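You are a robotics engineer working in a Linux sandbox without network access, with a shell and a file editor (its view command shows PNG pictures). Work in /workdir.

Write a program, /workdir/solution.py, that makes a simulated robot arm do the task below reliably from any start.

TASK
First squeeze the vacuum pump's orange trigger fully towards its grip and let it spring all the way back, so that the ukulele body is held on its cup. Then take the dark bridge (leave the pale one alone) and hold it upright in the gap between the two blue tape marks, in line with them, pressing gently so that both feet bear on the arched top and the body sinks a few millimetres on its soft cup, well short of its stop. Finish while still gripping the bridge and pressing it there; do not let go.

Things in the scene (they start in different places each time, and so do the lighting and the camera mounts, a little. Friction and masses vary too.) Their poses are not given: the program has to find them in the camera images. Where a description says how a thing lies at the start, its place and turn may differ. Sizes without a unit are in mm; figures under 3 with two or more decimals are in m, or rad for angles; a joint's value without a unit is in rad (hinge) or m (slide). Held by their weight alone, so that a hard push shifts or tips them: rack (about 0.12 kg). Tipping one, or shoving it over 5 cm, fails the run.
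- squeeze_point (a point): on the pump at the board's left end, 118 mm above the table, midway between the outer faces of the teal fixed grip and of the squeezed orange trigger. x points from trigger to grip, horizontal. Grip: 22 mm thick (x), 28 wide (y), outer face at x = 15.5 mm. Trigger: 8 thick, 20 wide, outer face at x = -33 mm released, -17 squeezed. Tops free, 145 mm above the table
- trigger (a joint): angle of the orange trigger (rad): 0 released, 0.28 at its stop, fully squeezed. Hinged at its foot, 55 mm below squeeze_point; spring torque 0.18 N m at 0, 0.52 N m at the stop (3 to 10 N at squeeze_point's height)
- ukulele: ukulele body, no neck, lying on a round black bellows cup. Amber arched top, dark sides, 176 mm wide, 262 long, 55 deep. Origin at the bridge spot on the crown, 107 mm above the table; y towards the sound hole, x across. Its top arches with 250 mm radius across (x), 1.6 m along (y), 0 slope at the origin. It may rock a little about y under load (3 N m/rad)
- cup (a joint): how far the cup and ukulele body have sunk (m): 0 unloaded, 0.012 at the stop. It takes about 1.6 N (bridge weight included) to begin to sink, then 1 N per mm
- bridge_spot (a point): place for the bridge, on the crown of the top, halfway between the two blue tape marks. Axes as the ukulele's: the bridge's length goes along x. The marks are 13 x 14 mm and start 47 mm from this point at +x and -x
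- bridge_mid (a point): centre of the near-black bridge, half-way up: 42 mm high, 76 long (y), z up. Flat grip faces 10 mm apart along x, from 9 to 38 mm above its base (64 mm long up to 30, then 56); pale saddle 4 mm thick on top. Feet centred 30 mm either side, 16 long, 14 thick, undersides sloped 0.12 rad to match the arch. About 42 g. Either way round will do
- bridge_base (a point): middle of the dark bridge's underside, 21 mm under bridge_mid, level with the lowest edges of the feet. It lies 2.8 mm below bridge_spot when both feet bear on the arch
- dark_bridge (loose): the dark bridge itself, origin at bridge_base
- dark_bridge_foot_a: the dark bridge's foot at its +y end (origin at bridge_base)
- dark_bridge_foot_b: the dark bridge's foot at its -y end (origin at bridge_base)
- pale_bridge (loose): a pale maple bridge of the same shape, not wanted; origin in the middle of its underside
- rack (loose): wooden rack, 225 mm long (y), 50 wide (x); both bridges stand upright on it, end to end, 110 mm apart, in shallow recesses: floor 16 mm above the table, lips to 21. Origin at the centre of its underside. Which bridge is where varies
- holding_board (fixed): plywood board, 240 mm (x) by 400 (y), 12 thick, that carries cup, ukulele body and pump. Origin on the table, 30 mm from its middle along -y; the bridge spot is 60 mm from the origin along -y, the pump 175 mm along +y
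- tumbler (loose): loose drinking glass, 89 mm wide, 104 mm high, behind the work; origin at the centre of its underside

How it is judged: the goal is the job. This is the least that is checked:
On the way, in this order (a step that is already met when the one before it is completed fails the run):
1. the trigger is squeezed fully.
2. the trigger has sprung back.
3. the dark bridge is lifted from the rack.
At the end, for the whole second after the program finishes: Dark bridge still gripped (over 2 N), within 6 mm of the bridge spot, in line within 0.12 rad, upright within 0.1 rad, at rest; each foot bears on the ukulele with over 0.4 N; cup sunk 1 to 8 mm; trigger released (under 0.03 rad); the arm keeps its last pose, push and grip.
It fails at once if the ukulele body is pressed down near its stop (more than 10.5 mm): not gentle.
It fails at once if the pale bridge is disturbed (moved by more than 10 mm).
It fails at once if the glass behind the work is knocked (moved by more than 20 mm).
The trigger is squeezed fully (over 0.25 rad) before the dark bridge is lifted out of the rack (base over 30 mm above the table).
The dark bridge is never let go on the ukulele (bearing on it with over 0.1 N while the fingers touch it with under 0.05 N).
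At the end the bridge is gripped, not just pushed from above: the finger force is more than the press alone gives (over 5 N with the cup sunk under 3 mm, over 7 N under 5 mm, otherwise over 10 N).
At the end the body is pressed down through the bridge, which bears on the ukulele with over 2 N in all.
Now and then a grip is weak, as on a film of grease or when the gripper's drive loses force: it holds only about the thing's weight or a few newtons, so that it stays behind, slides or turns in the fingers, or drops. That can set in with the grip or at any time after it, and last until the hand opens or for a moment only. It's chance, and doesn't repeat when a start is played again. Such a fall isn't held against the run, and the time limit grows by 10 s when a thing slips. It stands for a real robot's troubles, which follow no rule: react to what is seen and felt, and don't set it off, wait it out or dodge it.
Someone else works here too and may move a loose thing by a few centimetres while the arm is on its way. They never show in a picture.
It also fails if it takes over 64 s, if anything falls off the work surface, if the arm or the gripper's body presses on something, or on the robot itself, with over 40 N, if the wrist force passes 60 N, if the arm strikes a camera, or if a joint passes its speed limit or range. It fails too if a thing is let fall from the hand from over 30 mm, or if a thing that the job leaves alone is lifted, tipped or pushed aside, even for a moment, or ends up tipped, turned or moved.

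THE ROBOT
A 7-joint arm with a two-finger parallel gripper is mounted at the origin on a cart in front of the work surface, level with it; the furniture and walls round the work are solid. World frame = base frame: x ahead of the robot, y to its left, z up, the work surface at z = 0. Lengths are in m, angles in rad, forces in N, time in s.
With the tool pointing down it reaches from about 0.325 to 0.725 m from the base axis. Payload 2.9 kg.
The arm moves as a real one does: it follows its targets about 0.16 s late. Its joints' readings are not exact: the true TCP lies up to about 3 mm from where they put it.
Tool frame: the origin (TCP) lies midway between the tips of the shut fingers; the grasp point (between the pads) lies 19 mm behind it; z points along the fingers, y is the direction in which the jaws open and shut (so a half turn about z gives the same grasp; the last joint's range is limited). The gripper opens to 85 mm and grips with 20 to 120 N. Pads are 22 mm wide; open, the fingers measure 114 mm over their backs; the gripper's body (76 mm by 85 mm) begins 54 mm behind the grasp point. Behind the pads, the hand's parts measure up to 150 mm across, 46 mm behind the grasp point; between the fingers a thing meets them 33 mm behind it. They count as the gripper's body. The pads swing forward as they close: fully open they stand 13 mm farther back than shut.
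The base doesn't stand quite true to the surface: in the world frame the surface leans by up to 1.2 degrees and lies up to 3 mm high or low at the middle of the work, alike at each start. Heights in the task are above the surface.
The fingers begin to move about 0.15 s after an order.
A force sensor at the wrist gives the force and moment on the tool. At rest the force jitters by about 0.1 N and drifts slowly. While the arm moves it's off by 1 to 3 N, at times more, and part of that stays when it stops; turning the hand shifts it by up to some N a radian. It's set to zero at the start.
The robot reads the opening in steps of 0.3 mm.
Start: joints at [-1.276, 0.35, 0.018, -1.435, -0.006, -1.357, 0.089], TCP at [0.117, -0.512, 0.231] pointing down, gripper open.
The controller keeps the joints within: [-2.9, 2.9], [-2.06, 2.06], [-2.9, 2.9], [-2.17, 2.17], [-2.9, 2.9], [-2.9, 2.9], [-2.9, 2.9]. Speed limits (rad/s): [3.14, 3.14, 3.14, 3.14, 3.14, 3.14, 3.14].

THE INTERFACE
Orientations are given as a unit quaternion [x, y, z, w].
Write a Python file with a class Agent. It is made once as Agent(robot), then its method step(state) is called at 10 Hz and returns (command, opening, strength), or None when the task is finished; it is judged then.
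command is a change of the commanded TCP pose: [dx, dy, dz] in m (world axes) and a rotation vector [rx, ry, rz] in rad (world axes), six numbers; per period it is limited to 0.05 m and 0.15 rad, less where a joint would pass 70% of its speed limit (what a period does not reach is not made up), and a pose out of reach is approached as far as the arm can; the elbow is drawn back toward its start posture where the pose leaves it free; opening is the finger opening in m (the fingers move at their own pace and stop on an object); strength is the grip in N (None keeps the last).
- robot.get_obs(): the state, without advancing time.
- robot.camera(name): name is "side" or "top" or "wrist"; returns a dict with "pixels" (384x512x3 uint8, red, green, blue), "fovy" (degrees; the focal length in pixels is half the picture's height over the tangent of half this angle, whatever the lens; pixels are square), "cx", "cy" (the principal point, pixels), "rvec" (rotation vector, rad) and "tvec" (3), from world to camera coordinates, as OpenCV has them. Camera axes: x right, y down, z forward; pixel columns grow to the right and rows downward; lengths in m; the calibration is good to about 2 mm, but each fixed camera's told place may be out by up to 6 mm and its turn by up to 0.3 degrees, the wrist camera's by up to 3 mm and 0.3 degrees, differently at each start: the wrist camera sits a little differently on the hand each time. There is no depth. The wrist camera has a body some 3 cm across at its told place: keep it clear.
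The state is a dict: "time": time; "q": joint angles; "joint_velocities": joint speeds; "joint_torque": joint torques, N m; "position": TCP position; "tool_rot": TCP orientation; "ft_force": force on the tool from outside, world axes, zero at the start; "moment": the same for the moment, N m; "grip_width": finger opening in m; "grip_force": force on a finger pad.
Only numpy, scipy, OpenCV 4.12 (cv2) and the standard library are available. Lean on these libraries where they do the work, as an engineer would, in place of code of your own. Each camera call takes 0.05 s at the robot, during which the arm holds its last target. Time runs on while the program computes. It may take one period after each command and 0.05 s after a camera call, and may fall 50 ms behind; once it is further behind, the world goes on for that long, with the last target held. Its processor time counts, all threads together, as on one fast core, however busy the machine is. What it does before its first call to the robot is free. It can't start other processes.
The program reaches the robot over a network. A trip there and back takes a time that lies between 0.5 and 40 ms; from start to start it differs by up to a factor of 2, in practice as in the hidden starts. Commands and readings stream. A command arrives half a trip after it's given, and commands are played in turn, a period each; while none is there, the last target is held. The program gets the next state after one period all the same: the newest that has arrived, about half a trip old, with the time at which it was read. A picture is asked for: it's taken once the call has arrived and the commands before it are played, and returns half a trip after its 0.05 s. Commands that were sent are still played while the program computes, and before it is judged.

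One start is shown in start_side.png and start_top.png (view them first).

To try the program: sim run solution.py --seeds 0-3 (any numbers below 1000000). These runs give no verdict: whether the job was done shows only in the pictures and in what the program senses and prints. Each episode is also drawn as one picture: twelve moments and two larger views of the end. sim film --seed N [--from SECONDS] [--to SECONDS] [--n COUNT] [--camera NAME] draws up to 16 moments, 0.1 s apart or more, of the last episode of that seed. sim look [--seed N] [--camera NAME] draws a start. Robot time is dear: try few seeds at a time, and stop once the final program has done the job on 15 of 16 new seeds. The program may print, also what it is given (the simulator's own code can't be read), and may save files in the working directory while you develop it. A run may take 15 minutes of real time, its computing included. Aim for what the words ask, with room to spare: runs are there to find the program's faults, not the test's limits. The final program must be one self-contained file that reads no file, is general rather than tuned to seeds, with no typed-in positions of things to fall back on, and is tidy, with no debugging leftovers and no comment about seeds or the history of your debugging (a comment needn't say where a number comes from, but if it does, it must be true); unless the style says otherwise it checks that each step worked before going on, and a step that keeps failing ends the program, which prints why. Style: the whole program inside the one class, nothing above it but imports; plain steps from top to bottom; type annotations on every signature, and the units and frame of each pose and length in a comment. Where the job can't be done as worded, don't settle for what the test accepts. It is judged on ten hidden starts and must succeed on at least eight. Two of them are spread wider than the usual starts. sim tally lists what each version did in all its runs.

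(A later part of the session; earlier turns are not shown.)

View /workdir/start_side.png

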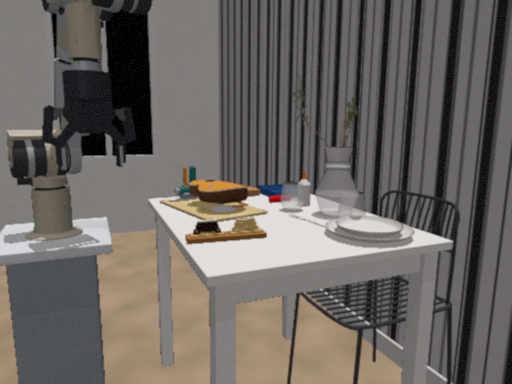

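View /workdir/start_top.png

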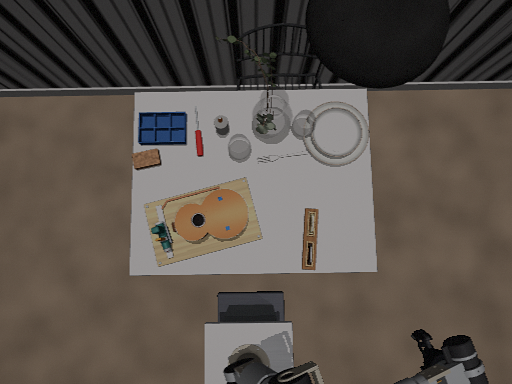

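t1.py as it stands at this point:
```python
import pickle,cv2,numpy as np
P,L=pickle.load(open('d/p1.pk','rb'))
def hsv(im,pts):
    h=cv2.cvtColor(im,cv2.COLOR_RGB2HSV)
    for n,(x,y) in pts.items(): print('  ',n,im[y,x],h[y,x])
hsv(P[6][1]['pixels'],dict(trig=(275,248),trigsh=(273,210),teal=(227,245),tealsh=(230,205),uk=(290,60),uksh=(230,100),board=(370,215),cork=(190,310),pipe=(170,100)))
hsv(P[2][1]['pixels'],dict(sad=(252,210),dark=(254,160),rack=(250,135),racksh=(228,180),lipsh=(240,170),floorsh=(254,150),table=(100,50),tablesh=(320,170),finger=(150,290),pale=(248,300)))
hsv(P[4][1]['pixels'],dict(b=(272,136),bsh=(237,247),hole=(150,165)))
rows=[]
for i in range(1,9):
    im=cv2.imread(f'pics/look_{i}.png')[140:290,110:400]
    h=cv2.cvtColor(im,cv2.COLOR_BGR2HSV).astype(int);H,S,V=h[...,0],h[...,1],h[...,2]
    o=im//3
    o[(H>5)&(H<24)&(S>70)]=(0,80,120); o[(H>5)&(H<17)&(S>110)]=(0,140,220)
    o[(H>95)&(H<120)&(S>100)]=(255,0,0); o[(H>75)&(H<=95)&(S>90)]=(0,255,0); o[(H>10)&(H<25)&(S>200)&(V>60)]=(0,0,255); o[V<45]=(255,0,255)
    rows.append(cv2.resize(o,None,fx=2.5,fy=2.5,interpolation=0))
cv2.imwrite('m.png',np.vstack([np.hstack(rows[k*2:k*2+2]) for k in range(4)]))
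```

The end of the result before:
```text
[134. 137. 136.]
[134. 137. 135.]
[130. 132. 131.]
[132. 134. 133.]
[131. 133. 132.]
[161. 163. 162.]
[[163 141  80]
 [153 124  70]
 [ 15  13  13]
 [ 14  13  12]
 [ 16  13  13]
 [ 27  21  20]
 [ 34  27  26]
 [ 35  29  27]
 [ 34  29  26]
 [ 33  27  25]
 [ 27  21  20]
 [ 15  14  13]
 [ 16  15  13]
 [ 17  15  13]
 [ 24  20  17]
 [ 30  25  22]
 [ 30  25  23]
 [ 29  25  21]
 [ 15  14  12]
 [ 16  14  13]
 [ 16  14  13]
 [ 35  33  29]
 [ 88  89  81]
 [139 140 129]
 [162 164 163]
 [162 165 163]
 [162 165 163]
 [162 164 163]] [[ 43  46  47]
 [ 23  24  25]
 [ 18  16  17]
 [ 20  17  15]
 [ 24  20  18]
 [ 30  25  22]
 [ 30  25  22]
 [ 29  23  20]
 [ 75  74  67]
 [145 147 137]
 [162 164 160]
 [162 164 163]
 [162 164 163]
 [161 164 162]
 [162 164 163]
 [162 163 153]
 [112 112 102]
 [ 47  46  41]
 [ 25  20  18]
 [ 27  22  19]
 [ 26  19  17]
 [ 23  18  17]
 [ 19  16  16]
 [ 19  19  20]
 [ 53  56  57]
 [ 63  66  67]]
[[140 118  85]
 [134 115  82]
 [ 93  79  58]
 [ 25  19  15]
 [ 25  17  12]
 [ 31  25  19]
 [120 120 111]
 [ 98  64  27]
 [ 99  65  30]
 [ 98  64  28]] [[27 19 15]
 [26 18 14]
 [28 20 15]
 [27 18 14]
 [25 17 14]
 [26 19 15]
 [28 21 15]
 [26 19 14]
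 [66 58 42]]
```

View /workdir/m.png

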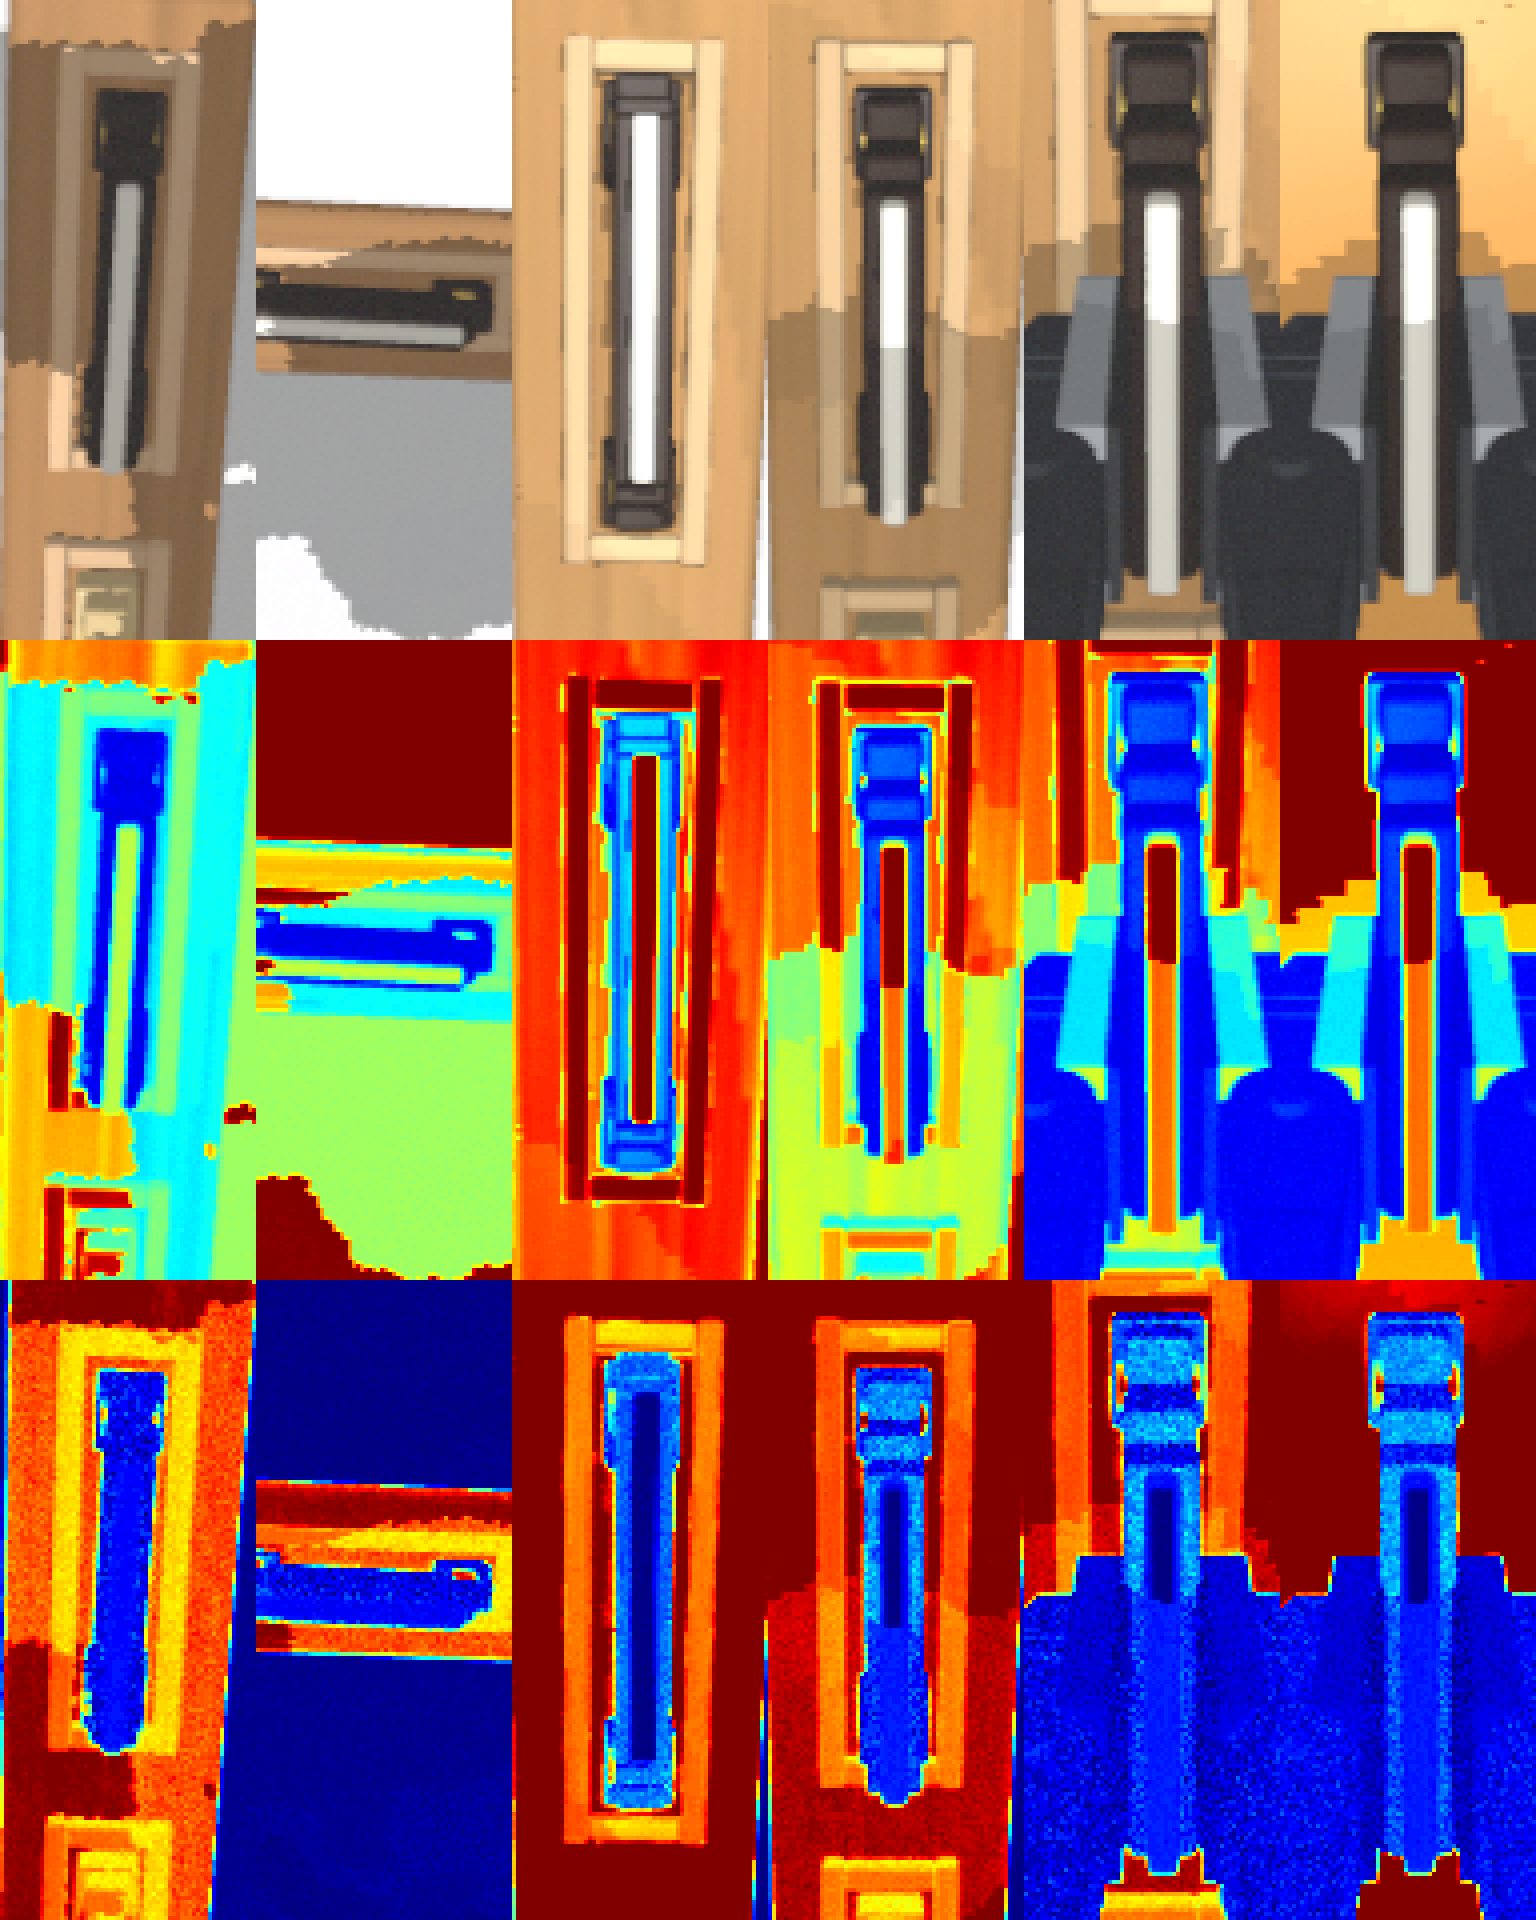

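```bash
cd /workdir; cat > solution.py <<'E'
from collections.abc import Generator
from itertools import permutations, product
from typing import Any

import cv2
import numpy as np
from scipy.optimize import minimize
from scipy.spatial.transform import Rotation


class Agent:
    """Squeezes the pump's trigger, then presses the dark bridge on the ukulele.

    Lengths are in m, angles in rad, forces in N, in the world frame unless said otherwise.
    The hand frame lies at the TCP, with x towards the wrist camera, y along the jaws' travel
    and z back towards the wrist. An aim is the hand's pose as [x, y, z, yaw, tilt], the tilt
    being about hand y. The bridge frame lies at bridge_base, with x along the bridge and z
    towards the saddle. Each step is a generator that yields one order per control period.
    """

    Order = tuple[np.ndarray, float, float]  # pose change (m, rad, world), opening (m), grip (N)
    Steps = Generator[Order, None, Any]
    Pose = tuple[np.ndarray, Rotation]  # origin (m) and orientation, in the frame stated
    View = dict[str, Any]  # a picture with its camera, see look()

    # Heights above the table, m.
    CROWN_Z = 0.107
    TRIGGER_TOP_Z = 0.140
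    BARREL_Z = 0.060
    SQUEEZE_Z = 0.112  # of the fingertips
    RACK_Z = 0.016
    TRAVEL_Z = 0.200  # of the fingertips, clear of all of the work
    # Lengths on the ukulele and the pump, m.
    MARK_GAP = 0.107  # between the marks' centres
    MARK_DROP = 0.0057  # of the marks' centres below the crown
    SEAT_DROP = 0.0028  # of the seated bridge's base below the crown
    PUMP_OFFSET = 0.235  # from the bridge spot along the board's y
    TRIGGER_OFFSET = 0.027  # from the released trigger's top to squeeze_point along its x
    # The bridge as boxes (x, y and z ranges, m, bridge frame): feet, body, shoulder, saddle.
    BRIDGE_BOXES = (
        ((-0.038, -0.022), (-0.007, 0.007), (0.000, 0.009)),
        ((0.022, 0.038), (-0.007, 0.007), (0.000, 0.009)),
        ((-0.032, 0.032), (-0.005, 0.005), (0.009, 0.030)),
        ((-0.028, 0.028), (-0.005, 0.005), (0.030, 0.038)),
        ((-0.027, 0.027), (-0.002, 0.002), (0.038, 0.042)),
    )
    BRIDGE_LENGTH = 0.076  # m
    GRIP_HEIGHT = 0.014  # of the fingertips above the bridge's base, m
    SLIP_LIMIT = 0.003  # most that a foot may move in the hand, m
    FULL_OPENING = 0.085  # m
    PRESS = 5.6  # N, sinks the cup by 4 mm
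    ATTEMPTS = 4

    def __init__(self, robot: Any) -> None:
        self.robot = robot
        self.corners = np.array([list(product(*box)) for box in self.BRIDGE_BOXES])
        self.state = robot.get_obs()
        position, turn = self.hand()
        self.aim = np.r_[position, self.yaw_of(turn), 0.0]
        self.opening = self.FULL_OPENING  # m
        self.strength = 30.0  # N
        self.white = np.full(3, 140.0)  # the table's colour in the latest picture
        self.camera_shift = 0.0  # true minus told place of the wrist camera along hand y, m
        self.script = self.job()

    def step(self, state: dict[str, Any]) -> Order | None:
        self.state = state
        try:
            return next(self.script, None)
        except RuntimeError as reason:
            print(f"Gave up at {state['time']:.1f} s: {reason}")
            return None

    # ------------------------------------------------------------------ the job

    def job(self) -> Steps:
        overview = self.look("top")
        self.calibrate_wrist_camera()
        spot, yaw = self.find_spot(overview)  # bridge spot (m) and heading of its x axis
        pump = self.find_pump(overview, spot, yaw)
        bridge = self.find_bridge_on_rack(overview)

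        yield from self.work_pump(pump, yaw)
        spot, yaw = yield from self.measure_spot(spot, yaw)

        for _ in range(self.ATTEMPTS):
            bridge = yield from self.locate_bridge(bridge)
            held = yield from self.pick_bridge(bridge)
            if held is None:
                print("The bridge did not come with the hand; trying again.")
                continue
            if (yield from self.seat_bridge(held, spot, yaw)):
                print(f"The bridge is seated and pressed at {self.state['time']:.1f} s.")
                return
            print("The bridge slipped in the fingers; taking it anew.")
            bridge = yield from self.give_up_grip(spot)
        raise RuntimeError("the bridge keeps slipping")

    def work_pump(self, pump: np.ndarray, yaw: float) -> Steps:
        """Squeezes the trigger to its stop and lets it back. pump: its rough place (m)."""
        along = self.heading(yaw)  # from trigger to grip
        hand_yaw = yaw + np.pi / 2
        for _ in range(self.ATTEMPTS):
            yield from self.look_down_on(pump, self.TRAVEL_Z, hand_yaw)
            pump = self.find_trigger(self.look("wrist"), pump) + self.TRIGGER_OFFSET * along
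            yield from self.move([*pump[:2], self.TRAVEL_Z - 0.025, hand_yaw, 0])
            yield from self.settle(0.002)
            yield from self.move([*pump[:2], self.SQUEEZE_Z, hand_yaw, 0], speed=0.08)
            yield from self.settle(0.002)
            released = self.find_trigger(self.look("wrist"), pump)

            zero = self.state["ft_force"]
            self.strength = 30.0
            for opening in [*np.linspace(0.070, 0.020, 7), *[0.020] * 5]:
                yield self.yield_to_force(zero, opening)
            side_force = abs((self.state["ft_force"] - zero) @ along)
            squeezed = (0.027 < self.state["grip_width"] < 0.038
                        and self.state["grip_force"] - side_force / 2 > 18)
            for opening in [*np.linspace(0.040, self.FULL_OPENING, 4), *[self.FULL_OPENING] * 3]:
                yield self.yield_to_force(zero, opening)
            sprung = (self.find_trigger(self.look("wrist"), pump) - released) @ along < 0.004

            yield from self.rise_to(self.TRAVEL_Z)
            if squeezed and sprung:
                return
            print("The trigger did not", "spring back." if squeezed else "reach its stop.")
        raise RuntimeError("the pump could not be worked")

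    def measure_spot(self, spot: np.ndarray, yaw: float) -> Steps:
        """Returns the bridge spot (m) and its yaw as the wrist camera sees them."""
        yield from self.look_down_on(spot + 0.03 * self.heading(yaw), self.TRAVEL_Z, yaw)
        yield from self.settle(0.0015)
        view = self.look("wrist")
        near, far = self.find_marks(view)
        scale = self.MARK_GAP / np.linalg.norm(near - far)
        seen = view["eye"] + scale * ((near + far) / 2 - view["eye"]) + [0, 0, self.MARK_DROP]
        if np.linalg.norm(seen - spot) > 0.035:
            raise RuntimeError("the cameras disagree about the tape marks")
        return seen, self.nearest_yaw(np.arctan2(*(near - far)[1::-1]), yaw)

    def locate_bridge(self, guess: Pose) -> Steps:
        """Returns the dark bridge's pose (world), looking about the guessed one."""
        yaw = self.grasp_yaw(guess)
        self.opening = 0.06
        for height in (max(0.15, guess[0][2] + 0.09), 0.27):
            yield from self.look_down_on(guess[0] + 0.02 * self.heading(yaw), height, yaw)
            bridge = self.find_bridge(self.look("wrist"))
            if bridge is not None:
                return bridge
        raise RuntimeError("the dark bridge is not to be seen")

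    def pick_bridge(self, bridge: Pose) -> Steps:
        """Grips the standing bridge and lifts it a little. Returns its pose (hand) or None."""
        if bridge[1].apply([0, 0, 1])[2] < 0.7:
            raise RuntimeError("the bridge lies on its side")
        # Come down in stages and look again at each, as the bridge may be moved meanwhile.
        for height, speed, tolerance in ((0.065, 0.2, 0.005), (self.GRIP_HEIGHT, 0.07, 0.003)):
            for _ in range(self.ATTEMPTS):
                aim = [*(bridge[0] + [0, 0, height]), self.grasp_yaw(bridge), 0]
                yield from self.move(aim, speed)
                yield from self.settle(0.001)
                before, bridge = bridge, self.refit_bridge(self.look("wrist"), bridge)
                if bridge is None:
                    yield from self.rise_to(self.aim[2] + 0.06)
                    return None
                if np.linalg.norm((bridge[0] - before[0])[:2]) < tolerance:
                    break
        position, turn = self.hand()
        held = turn.inv().apply(bridge[0] - position), Rotation.identity()

        yield from self.set_fingers(0.0, 60.0)
        if self.holds():
            held = self.fit_in_hand(held)
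            yield from self.rise_to(self.aim[2] + 0.012, speed=0.04)
            yield from self.wait(2)
            if not self.slipped(held):
                return held
            yield from self.touch_down(0.015)
        yield from self.set_fingers(0.06, 30.0)
        yield from self.rise_to(self.aim[2] + 0.06)
        return None

    def seat_bridge(self, held: Pose, spot: np.ndarray, yaw: float) -> Steps:
        """Presses the held bridge (pose: hand) on the spot (m). Returns False if it slips."""
        seat = spot - [0, 0, self.SEAT_DROP] - Rotation.from_euler("z", yaw).apply(held[0])
        carry_z = max(self.aim[2], seat[2] + 0.035)
        for aim, speed in (([*self.aim[:2], carry_z, *self.aim[3:]], 0.15),
                           ([*seat[:2], carry_z, yaw, 0], 0.25),
                           ([*seat[:2], seat[2] + 0.008, yaw, 0], 0.06)):
            yield from self.move(aim, speed, carrying=True)
            if self.slipped(held):
                return False
        yield from self.settle(0.0008)
        zero = yield from self.mean_wrench(4)

        # Down to first contact, then on until the cup carries the wanted force.
        floor = seat[2] - 0.010  # lowest TCP height allowed, m
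        while (force := self.state["ft_force"][2] - zero[2]) < self.PRESS - 1.5:
            if self.aim[2] < floor or not self.holds():
                return False
            if force > 1.2:
                floor = max(floor, self.state["position"][2] - 0.0065)
            yield self.order(self.aim - [0, 0, 0.0007, 0, 0])

        # Trim the force, and tilt until the two feet share it.
        for _ in range(8):
            yield from self.wait(2)
            wrench = (yield from self.mean_wrench(3)) - zero
            if self.slipped(held):
                return False
            lack = self.PRESS - wrench[2]
            rocking = self.moment_at_feet(wrench)
            if abs(lack) < 0.9 and abs(rocking) < 0.07:
                return True
            self_z = max(floor, self.aim[2] - np.clip(0.0008 * lack, -0.0015, 0.0015))
            tilt = np.clip(self.aim[4] + 0.6 * rocking / 3.0, -0.05, 0.05)
            yield self.order(np.r_[self.aim[:2], self_z, yaw, tilt])
        if abs(lack) > 2:
            return False
        raise RuntimeError("the bridge's feet do not bear evenly")

    def give_up_grip(self, spot: np.ndarray) -> Steps:
        raise RuntimeError("slip")
        yield

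    # ------------------------------------------------------------------ touch

    def holds(self) -> bool:
        """Whether there is something between the fingers and they press on it."""
        return self.state["grip_width"] > 0.005 and self.state["grip_force"] > self.strength / 3

    def slipped(self, held: Pose) -> bool:
        """Whether the grip has failed or the bridge has left its pose (hand frame)."""
        if not self.holds():
            return True
        now = self.fit_in_hand(held)
        feet = [[-0.03, 0, 0], [0.03, 0, 0]]  # m, bridge frame
        shift = now[0] + now[1].apply(feet) - held[0] - held[1].apply(feet)
        return bool(np.linalg.norm(shift, axis=1).max() > self.SLIP_LIMIT)

    def moment_at_feet(self, wrench: np.ndarray) -> float:
        """Moment (N m) about hand y at the bridge's feet, from the wrist's force and moment."""
        lever = [0, 0, 0.17]  # from the feet to the force sensor, m
        moment = wrench[3:] + np.cross(lever, wrench[:3])
        return float(moment @ self.heading(self.aim[3] + np.pi / 2))

    def mean_wrench(self, periods: int) -> Steps:
        """Holds still and returns the mean force (N) and moment (N m)."""
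        readings = []
        for _ in range(periods):
            yield self.order(self.aim)
            readings.append(np.r_[self.state["ft_force"], self.state["moment"]])
        return np.mean(readings, axis=0)

    def yield_to_force(self, zero: np.ndarray, opening: float) -> Order:
        """Sets the opening (m) and gives way to the force beyond zero (N) on the hand."""
        self.opening = opening
        force = self.state["ft_force"] - zero
        excess = force - np.clip(force, -6, 6)
        return self.order(self.aim + np.r_[np.clip(0.00006 * excess, -0.001, 0.001), 0, 0])

    def touch_down(self, reach: float) -> Steps:
        """Lowers the hand by up to reach (m) until it meets something."""
        zero, floor = self.state["ft_force"][2], self.aim[2] - reach
        while self.aim[2] > floor and self.state["ft_force"][2] - zero < 2.0:
            yield self.order(self.aim - [0, 0, 0.0012, 0, 0])

    # ------------------------------------------------------------------ motion

    def hand(self) -> Pose:
        """The measured pose of the hand frame (world)."""
        tool = Rotation.from_quat(self.state["tool_rot"])
        return self.state["position"], tool * Rotation.from_euler("x", np.pi)

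    def order(self, aim: np.ndarray) -> Order:
        """The order that takes the commanded pose to this aim."""
        turn = self.turn_of(aim) * self.turn_of(self.aim).inv()
        change = np.r_[aim[:3] - self.aim[:3], turn.as_rotvec()]
        self.aim = aim
        return change, self.opening, self.strength

    def wait(self, periods: int) -> Steps:
        for _ in range(periods):
            yield self.order(self.aim)

    def move(self, aim: list[float], speed: float = 0.3, carrying: bool = False) -> Steps:
        """Minimum-jerk move at a mean speed (m/s). When carrying, a lost load ends it early."""
        start, change = self.aim, np.array(aim) - self.aim
        seconds = max(np.linalg.norm(change[:3]) / speed, np.linalg.norm(change[3:]) / 0.75)
        for t in np.linspace(0, 1, int(10 * seconds) + 5)[1:]:
            if np.linalg.norm(self.state["ft_force"]) > 25:
                yield self.order(np.r_[self.state["position"] + [0, 0, 0.005], self.aim[3:]])
                raise RuntimeError("the hand ran into something")
            if carrying and self.state["grip_width"] < 0.005:
                return
            yield self.order(start + change * t**3 * (10 - 15 * t + 6 * t**2))

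    def rise_to(self, height: float, speed: float = 0.2) -> Steps:
        """Moves the TCP straight up to this height (m)."""
        yield from self.move([*self.aim[:2], max(height, self.aim[2]), *self.aim[3:]], speed)

    def settle(self, tolerance: float) -> Steps:
        """Trims the command until the measured TCP is within tolerance (m) of the aim."""
        yield from self.wait(2)
        for _ in range(20):
            position, turn = self.hand()
            error = np.r_[self.aim[:3] - position, (self.turn_of(self.aim) * turn.inv()).as_rotvec()]
            if (np.linalg.norm(error[:3]) < tolerance and np.linalg.norm(error[3:]) < 6 * tolerance
                    and np.abs(self.state["joint_velocities"]).max() < 0.03):
                return
            yield 0.12 * error, self.opening, self.strength
        if np.linalg.norm(error[:3]) > 0.008:
            raise RuntimeError("the arm cannot reach its aim")

    def look_down_on(self, point: np.ndarray, height: float, yaw: float) -> Steps:
        """Brings the wrist camera over a point (m), with the TCP at a height (m)."""
        position = point - self.mount[0][0] * self.heading(yaw)
        yield from self.move([*position[:2], height, yaw, 0])
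        yield from self.wait(3)

    def set_fingers(self, opening: float, strength: float) -> Steps:
        """Orders an opening (m) and grip (N), and waits until the fingers have stopped."""
        self.opening, self.strength = opening, strength
        yield from self.wait(3)
        for _ in range(12):
            width = self.state["grip_width"]
            yield self.order(self.aim)
            if abs(self.state["grip_width"] - width) < 0.0005:
                return

    # ------------------------------------------------------------------ sight

    def look(self, name: str) -> View:
        """Takes a picture. Colours are scaled so that the lit table is (1, 1, 1)."""
        camera = self.robot.camera(name)
        pixels = camera["pixels"].astype(np.float32)
        sample = pixels[::4, ::4].reshape(-1, 3)
        grey = sample[(np.ptp(sample, axis=1) < 0.2 * sample.max(1)) & (sample.max(1) > 80)]
        if len(grey) > 200:
            self.white = np.median(grey[grey[:, 1] >= np.percentile(grey[:, 1], 60)], axis=0)
        red, green, blue = cv2.split(pixels / self.white.astype(np.float32))
        value = np.maximum(np.maximum(red, green), blue)
        chroma = (value - np.minimum(np.minimum(red, green), blue)) / (value + 0.15)
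        dark = np.clip(0.5 + np.minimum((0.43 - value) / 0.2, (0.25 - chroma) / 0.14), 0, 1)

        turn = Rotation.from_rotvec(camera["rvec"]).inv()
        eye = -turn.apply(camera["tvec"])
        if name == "wrist":
            eye += self.camera_shift * self.hand()[1].apply([0, 1, 0])
        return {
            "rgb": (red, green, blue), "value": value,
            "dark": dark,  # 1 where near-black and colourless, 0 elsewhere
            "eye": eye, "axes": turn.as_matrix(),  # the camera's pose (m, world)
            "focal": len(pixels) / 2 / np.tan(np.radians(camera["fovy"]) / 2),  # pixels
            "centre": np.array([camera["cx"], camera["cy"]]),  # pixels
        }

    def calibrate_wrist_camera(self) -> None:
        """Finds the camera's pose on the hand; the open fingers show its sideways error."""
        view = self.look("wrist")
        self.state = self.robot.get_obs()
        position, turn = self.hand()
        eye, axes = turn.inv().apply(view["eye"] - position), turn.inv().as_matrix() @ view["axes"]
        view.update(eye=eye, axes=axes)
        # Brightness along lines that cross the inner edge of each pad (m, hand frame).
        sideways = np.arange(0.032, 0.050, 0.0002)
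        edges = []
        for side in (1, -1):
            points = np.array([[(-0.011, side * y, z) for y in sideways] for z in (0.019, 0.021, 0.023)])
            uv = self.project(view, points).astype(np.float32)
            profile = cv2.remap(view["value"], uv, None, cv2.INTER_LINEAR).mean(0)
            edges.append(sideways[np.argmax(profile < (profile[0] + profile.min()) / 2)])
        if abs(edges[0] - edges[1]) < 0.010:
            self.camera_shift = (edges[1] - edges[0]) / 2
        self.mount = eye + [0, self.camera_shift, 0], axes  # the camera's pose (m, hand frame)

    def find_marks(self, view: View) -> tuple[np.ndarray, np.ndarray]:
        """Centres (m) of the two blue marks, the one farther from the robot first."""
        red, green, blue = view["rgb"]
        marks = []
        for blob in self.blobs((blue > 1.4 * red) & (blue > 1.1 * green) & (blue > 0.25), 5):
            centre = self.on_level(view, blob.mean(0), self.CROWN_Z - self.MARK_DROP)
            ring = centre + 0.018 * self.heading(np.arange(8) * np.pi / 4)
            uv = self.project(view, ring)[None].astype(np.float32)
            amber = cv2.remap(red - 1.2 * blue, uv, None, cv2.INTER_LINEAR) > 0
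            if amber.sum() >= 6:
                marks.append(centre)
        pairs = [(abs(np.linalg.norm(a - b) - self.MARK_GAP), a, b)
                 for a, b in permutations(marks, 2) if a[0] > b[0]]
        if not pairs or min(pair[0] for pair in pairs) > 0.012:
            raise RuntimeError("the blue tape marks are not to be seen")
        return min(pairs, key=lambda pair: pair[0])[1:]

    def find_spot(self, view: View) -> tuple[np.ndarray, float]:
        """The rough bridge spot (m) and the yaw of its x axis."""
        near, far = self.find_marks(view)
        return (near + far) / 2 + [0, 0, self.MARK_DROP], float(np.arctan2(*(near - far)[1::-1]))

    def find_pump(self, view: View, spot: np.ndarray, yaw: float) -> np.ndarray:
        """The middle (m) of the teal things at the board's left end."""
        red, green, blue = view["rgb"]
        teal = (green > 1.25 * red) & (green > 0.85 * blue) & (green > 0.15)
        points = self.on_level(view, np.argwhere(teal)[:, ::-1], self.BARREL_Z + 0.02)
        end = spot + self.PUMP_OFFSET * self.heading(yaw + np.pi / 2)
        points = points[np.linalg.norm((points - end)[:, :2], axis=1) < 0.13]
        if len(points) < 20:
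            raise RuntimeError("the pump is not to be seen")
        return np.median(points, axis=0)

    def find_trigger(self, view: View, pump: np.ndarray) -> np.ndarray:
        """The top (m) of the orange trigger, which is near the point pump (m)."""
        red, green, blue = view["rgb"]
        orange = (blue < 0.22 * red) & (green > 0.45 * red) & (red > 0.25)
        for blob in self.blobs(orange, 40):
            top = self.on_level(view, blob.mean(0), self.TRIGGER_TOP_Z)
            if np.linalg.norm((top - pump)[:2]) < 0.07:
                return top
        raise RuntimeError("the trigger is not to be seen")

    def find_bridge_on_rack(self, view: View) -> Pose:
        """The rough pose (world) of the bridge at the darker end of the rack."""
        pitch = 0.004  # of the plan view, m
        grid = np.stack(np.meshgrid(np.arange(0.15, 0.95, pitch), np.arange(-0.7, 0.7, pitch),
                                    [self.RACK_Z], indexing="ij"), axis=-1)[:, :, 0]
        red, _, blue = view["rgb"]
        wood = np.clip(3 * (red - blue) / (red + blue + 0.1), 0, 1)
        plan = cv2.remap(wood, self.project(view, grid).astype(np.float32), None, cv2.INTER_LINEAR)
        x, y = np.mgrid[-34:35, -34:35] * pitch
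        matches = []
        for yaw in np.arange(-np.pi / 2, np.pi / 2, 0.08):
            along = abs(x * np.cos(yaw) + y * np.sin(yaw))
            across = abs(y * np.cos(yaw) - x * np.sin(yaw))
            rim = (along < 0.112) & (across < 0.025) & (across > 0.012)
            around = (along < 0.130) & (across < 0.042) & ((along > 0.116) | (across > 0.029))
            score = cv2.filter2D(plan, -1, rim / rim.sum() - around / around.sum())
            matches.append((score.max(), yaw, score.argmax()))
        score, yaw, index = max(matches)
        if score < 0.3:
            raise RuntimeError("the rack is not to be seen")
        ends = grid.reshape(-1, 3)[index] + np.outer([-0.055, 0.055], self.heading(yaw))
        darkness = []
        for end in ends:
            u, v = np.rint(self.project(view, end + [0, 0, 0.02])).astype(int)
            darkness.append(view["dark"][v - 9:v + 10, u - 9:u + 10].sum())
        return ends[np.argmax(darkness)], Rotation.from_euler("z", yaw)

    def find_bridge(self, view: View) -> Pose | None:
        """The pose (world) of the dark bridge, standing or lying anywhere in the picture."""
        mask = cv2.morphologyEx((view["dark"] > 0.5).astype(np.uint8), cv2.MORPH_CLOSE, np.ones((9, 9)))
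        best, best_match = None, 0.6
        for blob in self.blobs(mask, 300):
            # The blob's apparent length tells how far below the camera a bridge would be.
            points = self.on_level(view, blob, view["eye"][2] - 1)[:, :2].astype(np.float32)
            centre, size, degrees = cv2.minAreaRect(points)
            depth = self.BRIDGE_LENGTH / max(size)
            middle = view["eye"] + depth * np.r_[centre - view["eye"][:2], -1]
            if not -0.03 < middle[2] < 0.16 or min(size) > 0.75 * max(size):
                continue
            yaw = np.radians(degrees) + (size[1] > size[0]) * np.pi / 2
            for roll in (0, np.pi / 2, -np.pi / 2):
                turn = Rotation.from_euler("ZX", [yaw, roll])
                pose, match = self.fit_free(view, (middle - turn.apply([0, 0, 0.019]), turn))
                if match > best_match:
                    best, best_match = pose, match
                if match > 0.8:
                    break
        return best

    def refit_bridge(self, view: View, bridge: Pose) -> Pose | None:
        """The bridge's pose (world) if it is still about where it was, or found anew."""
        pose, match = self.fit_free(view, bridge)
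        return pose if match > 0.7 else self.find_bridge(view)

    def fit_free(self, view: View, guess: Pose) -> tuple[Pose, float]:
        """Fits the place and yaw (world) of a bridge that rests on something."""
        freedoms = np.diag([0.003, 0.003, 0.006, 0, 0, 0.04])[[0, 1, 2, 5]]
        return self.fit(view, guess, freedoms, 2 * view["dark"] - 1)

    def fit_in_hand(self, guess: Pose) -> Pose:
        """Fits the bridge's slide and turn between the pads (hand frame)."""
        view = self.look("wrist")
        view.update(eye=self.mount[0], axes=self.mount[1])
        # The fingers are dark too, so beside them only the gap between the pads counts.
        gap = self.project(view, np.array([[0.016, 0.0045, 0], [0.016, -0.0045, 0],
                                           [-0.06, -0.004, 0.024], [-0.06, 0.004, 0.024]]))
        counts = np.zeros_like(view["dark"])
        counts[:int(gap[0, 1])] = 1
        cv2.fillConvexPoly(counts, np.rint(gap).astype(np.int32), 1)
        freedoms = np.diag([0.002, 0, 0.003, 0, 0.05, 0])[[0, 2, 4]]
        return self.fit(view, guess, freedoms, counts * (2 * view["dark"] - 1))[0]

    def fit(self, view: View, guess: Pose, freedoms: np.ndarray,
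            reward: np.ndarray) -> tuple[Pose, float]:
        """Moves the bridge's drawn silhouette on to the rewarded pixels.

        Each row of freedoms is a shift (m) and turn (rad) in the view's frame. Returns the
        pose and the overlap (intersection over union) with the dark pixels round it.
        """
        zoom = 3
        outline = self.project(view, guess[0] + guess[1].apply(self.corners.reshape(-1, 3)))
        low = np.clip(outline.min(0) - 25, 0, np.array(reward.shape[::-1]) - 2).astype(int)
        high = np.maximum(outline.max(0) + 25, low + 2).astype(int)
        patch = cv2.resize(reward[low[1]:high[1], low[0]:high[0]], None, fx=zoom, fy=zoom)
        pivot = np.array([0, 0, 0.02])  # m, bridge frame

        def pose_at(amounts: np.ndarray) -> Agent.Pose:
            change = amounts @ freedoms
            turn = Rotation.from_rotvec(change[3:]) * guess[1]
            return guess[0] + change[:3] + guess[1].apply(pivot) - turn.apply(pivot), turn

        def draw(amounts: np.ndarray) -> np.ndarray:
            origin, turn = pose_at(amounts)
            uv = self.project(view, origin + self.corners @ turn.as_matrix().T)
            canvas = np.zeros(patch.shape, np.uint8)
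            boxes = (16 * ((uv - low + 0.5) * zoom - 0.5)).astype(np.int32)
            for box, ink in zip(boxes, (1, 1, 1, 1, 0)):  # the saddle is pale
                cv2.fillConvexPoly(canvas, cv2.convexHull(box), ink, shift=4)
            return canvas

        def cost(amounts: np.ndarray) -> float:
            canvas = draw(amounts)
            return -cv2.mean(patch, canvas)[0] * cv2.countNonZero(canvas)

        amounts = np.zeros(len(freedoms))
        for size in (1.0, -0.5):
            simplex = np.vstack([amounts, amounts + size * np.eye(len(amounts))])
            options = {"initial_simplex": simplex, "xatol": 0.04, "fatol": 10, "maxfev": 130}
            amounts = minimize(cost, amounts, method="Nelder-Mead", options=options).x
        canvas = draw(amounts)
        dark = (patch > 0) & (cv2.dilate(canvas, np.ones((25, 25))) > 0)
        match = (dark & (canvas > 0)).sum() / max(1, (dark | (canvas > 0)).sum())
        return pose_at(amounts), float(match)

    # ------------------------------------------------------------------ geometry

    def grasp_yaw(self, bridge: Pose) -> float:
        """The hand's yaw along the bridge (pose: world) that keeps the camera outward."""
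        return self.nearest_yaw(self.yaw_of(bridge[1]), np.arctan2(bridge[0][1], bridge[0][0]) / 2)

    @staticmethod
    def nearest_yaw(yaw: float, wanted: float) -> float:
        """The yaw, give or take half turns, that is nearest the wanted one."""
        return float(wanted + (yaw - wanted + np.pi / 2) % np.pi - np.pi / 2)

    @staticmethod
    def heading(yaw: float | np.ndarray) -> np.ndarray:
        """The level unit vector at this yaw."""
        return np.stack([np.cos(yaw), np.sin(yaw), np.zeros_like(yaw)], axis=-1)

    @staticmethod
    def yaw_of(turn: Rotation) -> float:
        return float(np.arctan2(*turn.apply([1, 0, 0])[1::-1]))

    @staticmethod
    def turn_of(aim: np.ndarray) -> Rotation:
        return Rotation.from_euler("ZY", aim[3:])

    @staticmethod
    def project(view: View, points: np.ndarray) -> np.ndarray:
        """Pixels (column, row) of points (m, in the frame of the view's camera pose)."""
        local = (points - view["eye"]) @ view["axes"]
        return view["centre"] + view["focal"] * local[..., :2] / local[..., 2:]

    @staticmethod
    def on_level(view: View, pixels: np.ndarray, height: float) -> np.ndarray:
        """Points (m) where the rays of pixels (column, row) meet a height (m)."""
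        slopes = (pixels - view["centre"]) / view["focal"]
        rays = slopes @ view["axes"][:, :2].T + view["axes"][:, 2]
        return view["eye"] + rays * (height - view["eye"][2]) / rays[..., 2:]

    @staticmethod
    def blobs(mask: np.ndarray, least: int) -> list[np.ndarray]:
        """Pixels (column, row) of each patch of at least so many pixels, largest first."""
        _, labels, stats, _ = cv2.connectedComponentsWithStats(mask.astype(np.uint8))
        areas = stats[:, cv2.CC_STAT_AREA]
        return [cv2.findNonZero((labels == label).astype(np.uint8))[:, 0]
                for label in np.argsort(-areas) if label > 0 and areas[label] >= least]
E
cat > off.py <<'E'
import pickle,cv2,numpy as np,time
from scipy.spatial.transform import Rotation as R
from solution import Agent
np.set_printoptions(suppress=True,linewidth=200,precision=4)
class Rob:
    def __init__(s): s.d,s.o=pickle.load(open('d/p0.pk','rb')); s.c=s.d['wrist']
    def get_obs(s): return s.o
    def camera(s,n): return s.c
def mk():
    r=Rob(); a=Agent(r); a.calibrate_wrist_camera(); return r,a
def overlay(a,v,c,pose,s=4,size=(70,170)):
    uv=a.project(v,pose[0]+a.corners@pose[1].as_matrix().T); m=uv.reshape(-1,2).mean(0).astype(int)-np.array(size)//2
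    M=np.array([[s,0,-m[0]*s+(s-1)/2],[0,s,-m[1]*s+(s-1)/2]],float)
    im=cv2.warpAffine((255*(c['pixels'][...,::-1]/255.)**.6).astype('u1'),M,(size[0]*s,size[1]*s),flags=0)
    for b in uv: cv2.polylines(im,[cv2.convexHull(((b-m+.5)*s-.5).astype('i4'))],True,(0,255,0))
    return im
if __name__=='__main__':
    r,a=mk(); print(a.camera_shift,a.mount[0])
    for i in range(1,9):
        r.c=dict(r.d['top'],pixels=cv2.imread(f'pics/look_{i}.png')[...,::-1]); t=time.time(); v=a.look('top'); s,y=a.find_spot(v); b=a.find_bridge_on_rack(v)
        print(s,round(y,2),a.find_pump(v,s,y),b[0],round(a.yaw_of(b[1]),2),round(time.time()-t,2))
    P1,_=pickle.load(open('d/p1.pk','rb')); P2,_=pickle.load(open('d/b6.pk','rb')); P2=[p[1:] for p in P2]
    ims=[]; a.camera_shift=0
    for n,c,o in [P1[1],P1[2],P1[3],P2[7],P2[8],P2[9]]:
        r.c=c; t=time.time(); v=a.look('wrist'); b=a.find_bridge(v); t=time.time()-t
        if b is None: print('none'); continue
        print(b[0],b[1].as_euler('ZYX'),a.fit_free(v,b)[1],t); ims.append(overlay(a,v,c,b))
    a.state=P2[10][2]; p,tu=a.hand(); g=(tu.inv().apply(b[0]-p),R.identity()); print(g[0])
    v=a.look('wrist'); a.mount=tu.inv().apply(v['eye']-p)*[1,0,1]+[0,0,0],tu.inv().as_matrix()@v['axes']
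    for n,c,o in P2[10:15]:
        r.c=c;t=time.time(); b=a.fit_in_hand(g); print(b[0],b[1].as_rotvec(),time.time()-t)
    v.update(eye=a.mount[0],axes=a.mount[1]); ims.append(overlay(a,v,c,b))
    for n,c,o in [P1[5],P1[6]]+P2[2:7]:
        r.c=c; v=a.look('wrist'); print(a.find_trigger(v,o['position']+(n and 0)+R.from_quat(o['tool_rot']).apply([.03,0,0])))
    cv2.imwrite('m.png',np.hstack(ims))
E
python3 off.py
```

View /workdir/m.png

```text
0.0010999999999999933 [ 0.0803 -0.0002  0.1431]
[0.5425 0.0337 0.107 ] -0.3 [0.6358 0.2508 0.08  ] [ 0.5773 -0.2759  0.016 ] -0.37 1.8
[ 0.5806 -0.0235  0.107 ] 0.29 [0.5116 0.1978 0.08  ] [ 0.4853 -0.3402  0.016 ] -0.29 1.79
[ 0.5857 -0.0128  0.107 ] -0.22 [0.643  0.2115 0.08  ] [ 0.6038 -0.3395  0.016 ] -0.21 1.63
[0.5478 0.1032 0.107 ] 0.07 [0.5184 0.3293 0.08  ] [ 0.4591 -0.2732  0.016 ] -0.05 1.79
[0.5304 0.0477 0.107 ] -0.23 [0.5928 0.2749 0.08  ] [ 0.4593 -0.174   0.016 ] 0.11 1.34
[0.5656 0.0594 0.107 ] -0.12 [0.5715 0.2889 0.08  ] [ 0.5245 -0.2632  0.016 ] -0.13 1.64
[0.5495 0.1263 0.107 ] -0.09 [0.6033 0.3533 0.08  ] [ 0.565  -0.2744  0.016 ] 0.03 1.65
[0.5653 0.0882 0.107 ] -0.15 [0.5927 0.3247 0.08  ] [ 0.4915 -0.2608  0.016 ] -0.13 1.7
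[ 0.5734 -0.2755  0.0093] [2.7512 0.     0.    ] 0.7892787868100865 0.6093978881835938
[ 0.5704 -0.2746  0.0017] [2.7532 0.     0.    ] 0.8739574645537949 0.1294245719909668
[ 0.5752 -0.2797  0.0034] [2.7558 0.     0.    ] 0.8142912722085333 0.10406994819641113
[ 0.5468 -0.2998  0.0143] [0.0827 0.     0.    ] 0.7792228774537523 0.3860740661621094
[ 0.5419 -0.2991  0.0033] [0.0839 0.     0.    ] 0.8897186523098298 0.14194560050964355
[ 0.5429 -0.2995  0.0092] [0.0832 0.     0.    ] 0.8935587026039288 0.7324264049530029
[-0.005   0.0007 -0.0293]
[-0.005   0.0007 -0.0294] [0.     0.0207 0.    ] 0.08032631874084473
[-0.0055  0.0007 -0.0303] [0.     0.0293 0.    ] 0.07872247695922852
[-0.005   0.0007 -0.0294] [0.     0.0216 0.    ] 0.08455991744995117
[-0.0053  0.0007 -0.0299] [0.     0.0206 0.    ] 0.07135796546936035
[-0.0051  0.0007 -0.0294] [0.     0.0212 0.    ] 0.08885669708251953
[0.61  0.252 0.14 ]
[0.6095 0.25   0.14  ]
[0.559  0.3408 0.14  ]
[0.561  0.3474 0.14  ]
[0.5625 0.3494 0.14  ]
[0.5765 0.3523 0.14  ]
[0.5625 0.3494 0.14  ]
```

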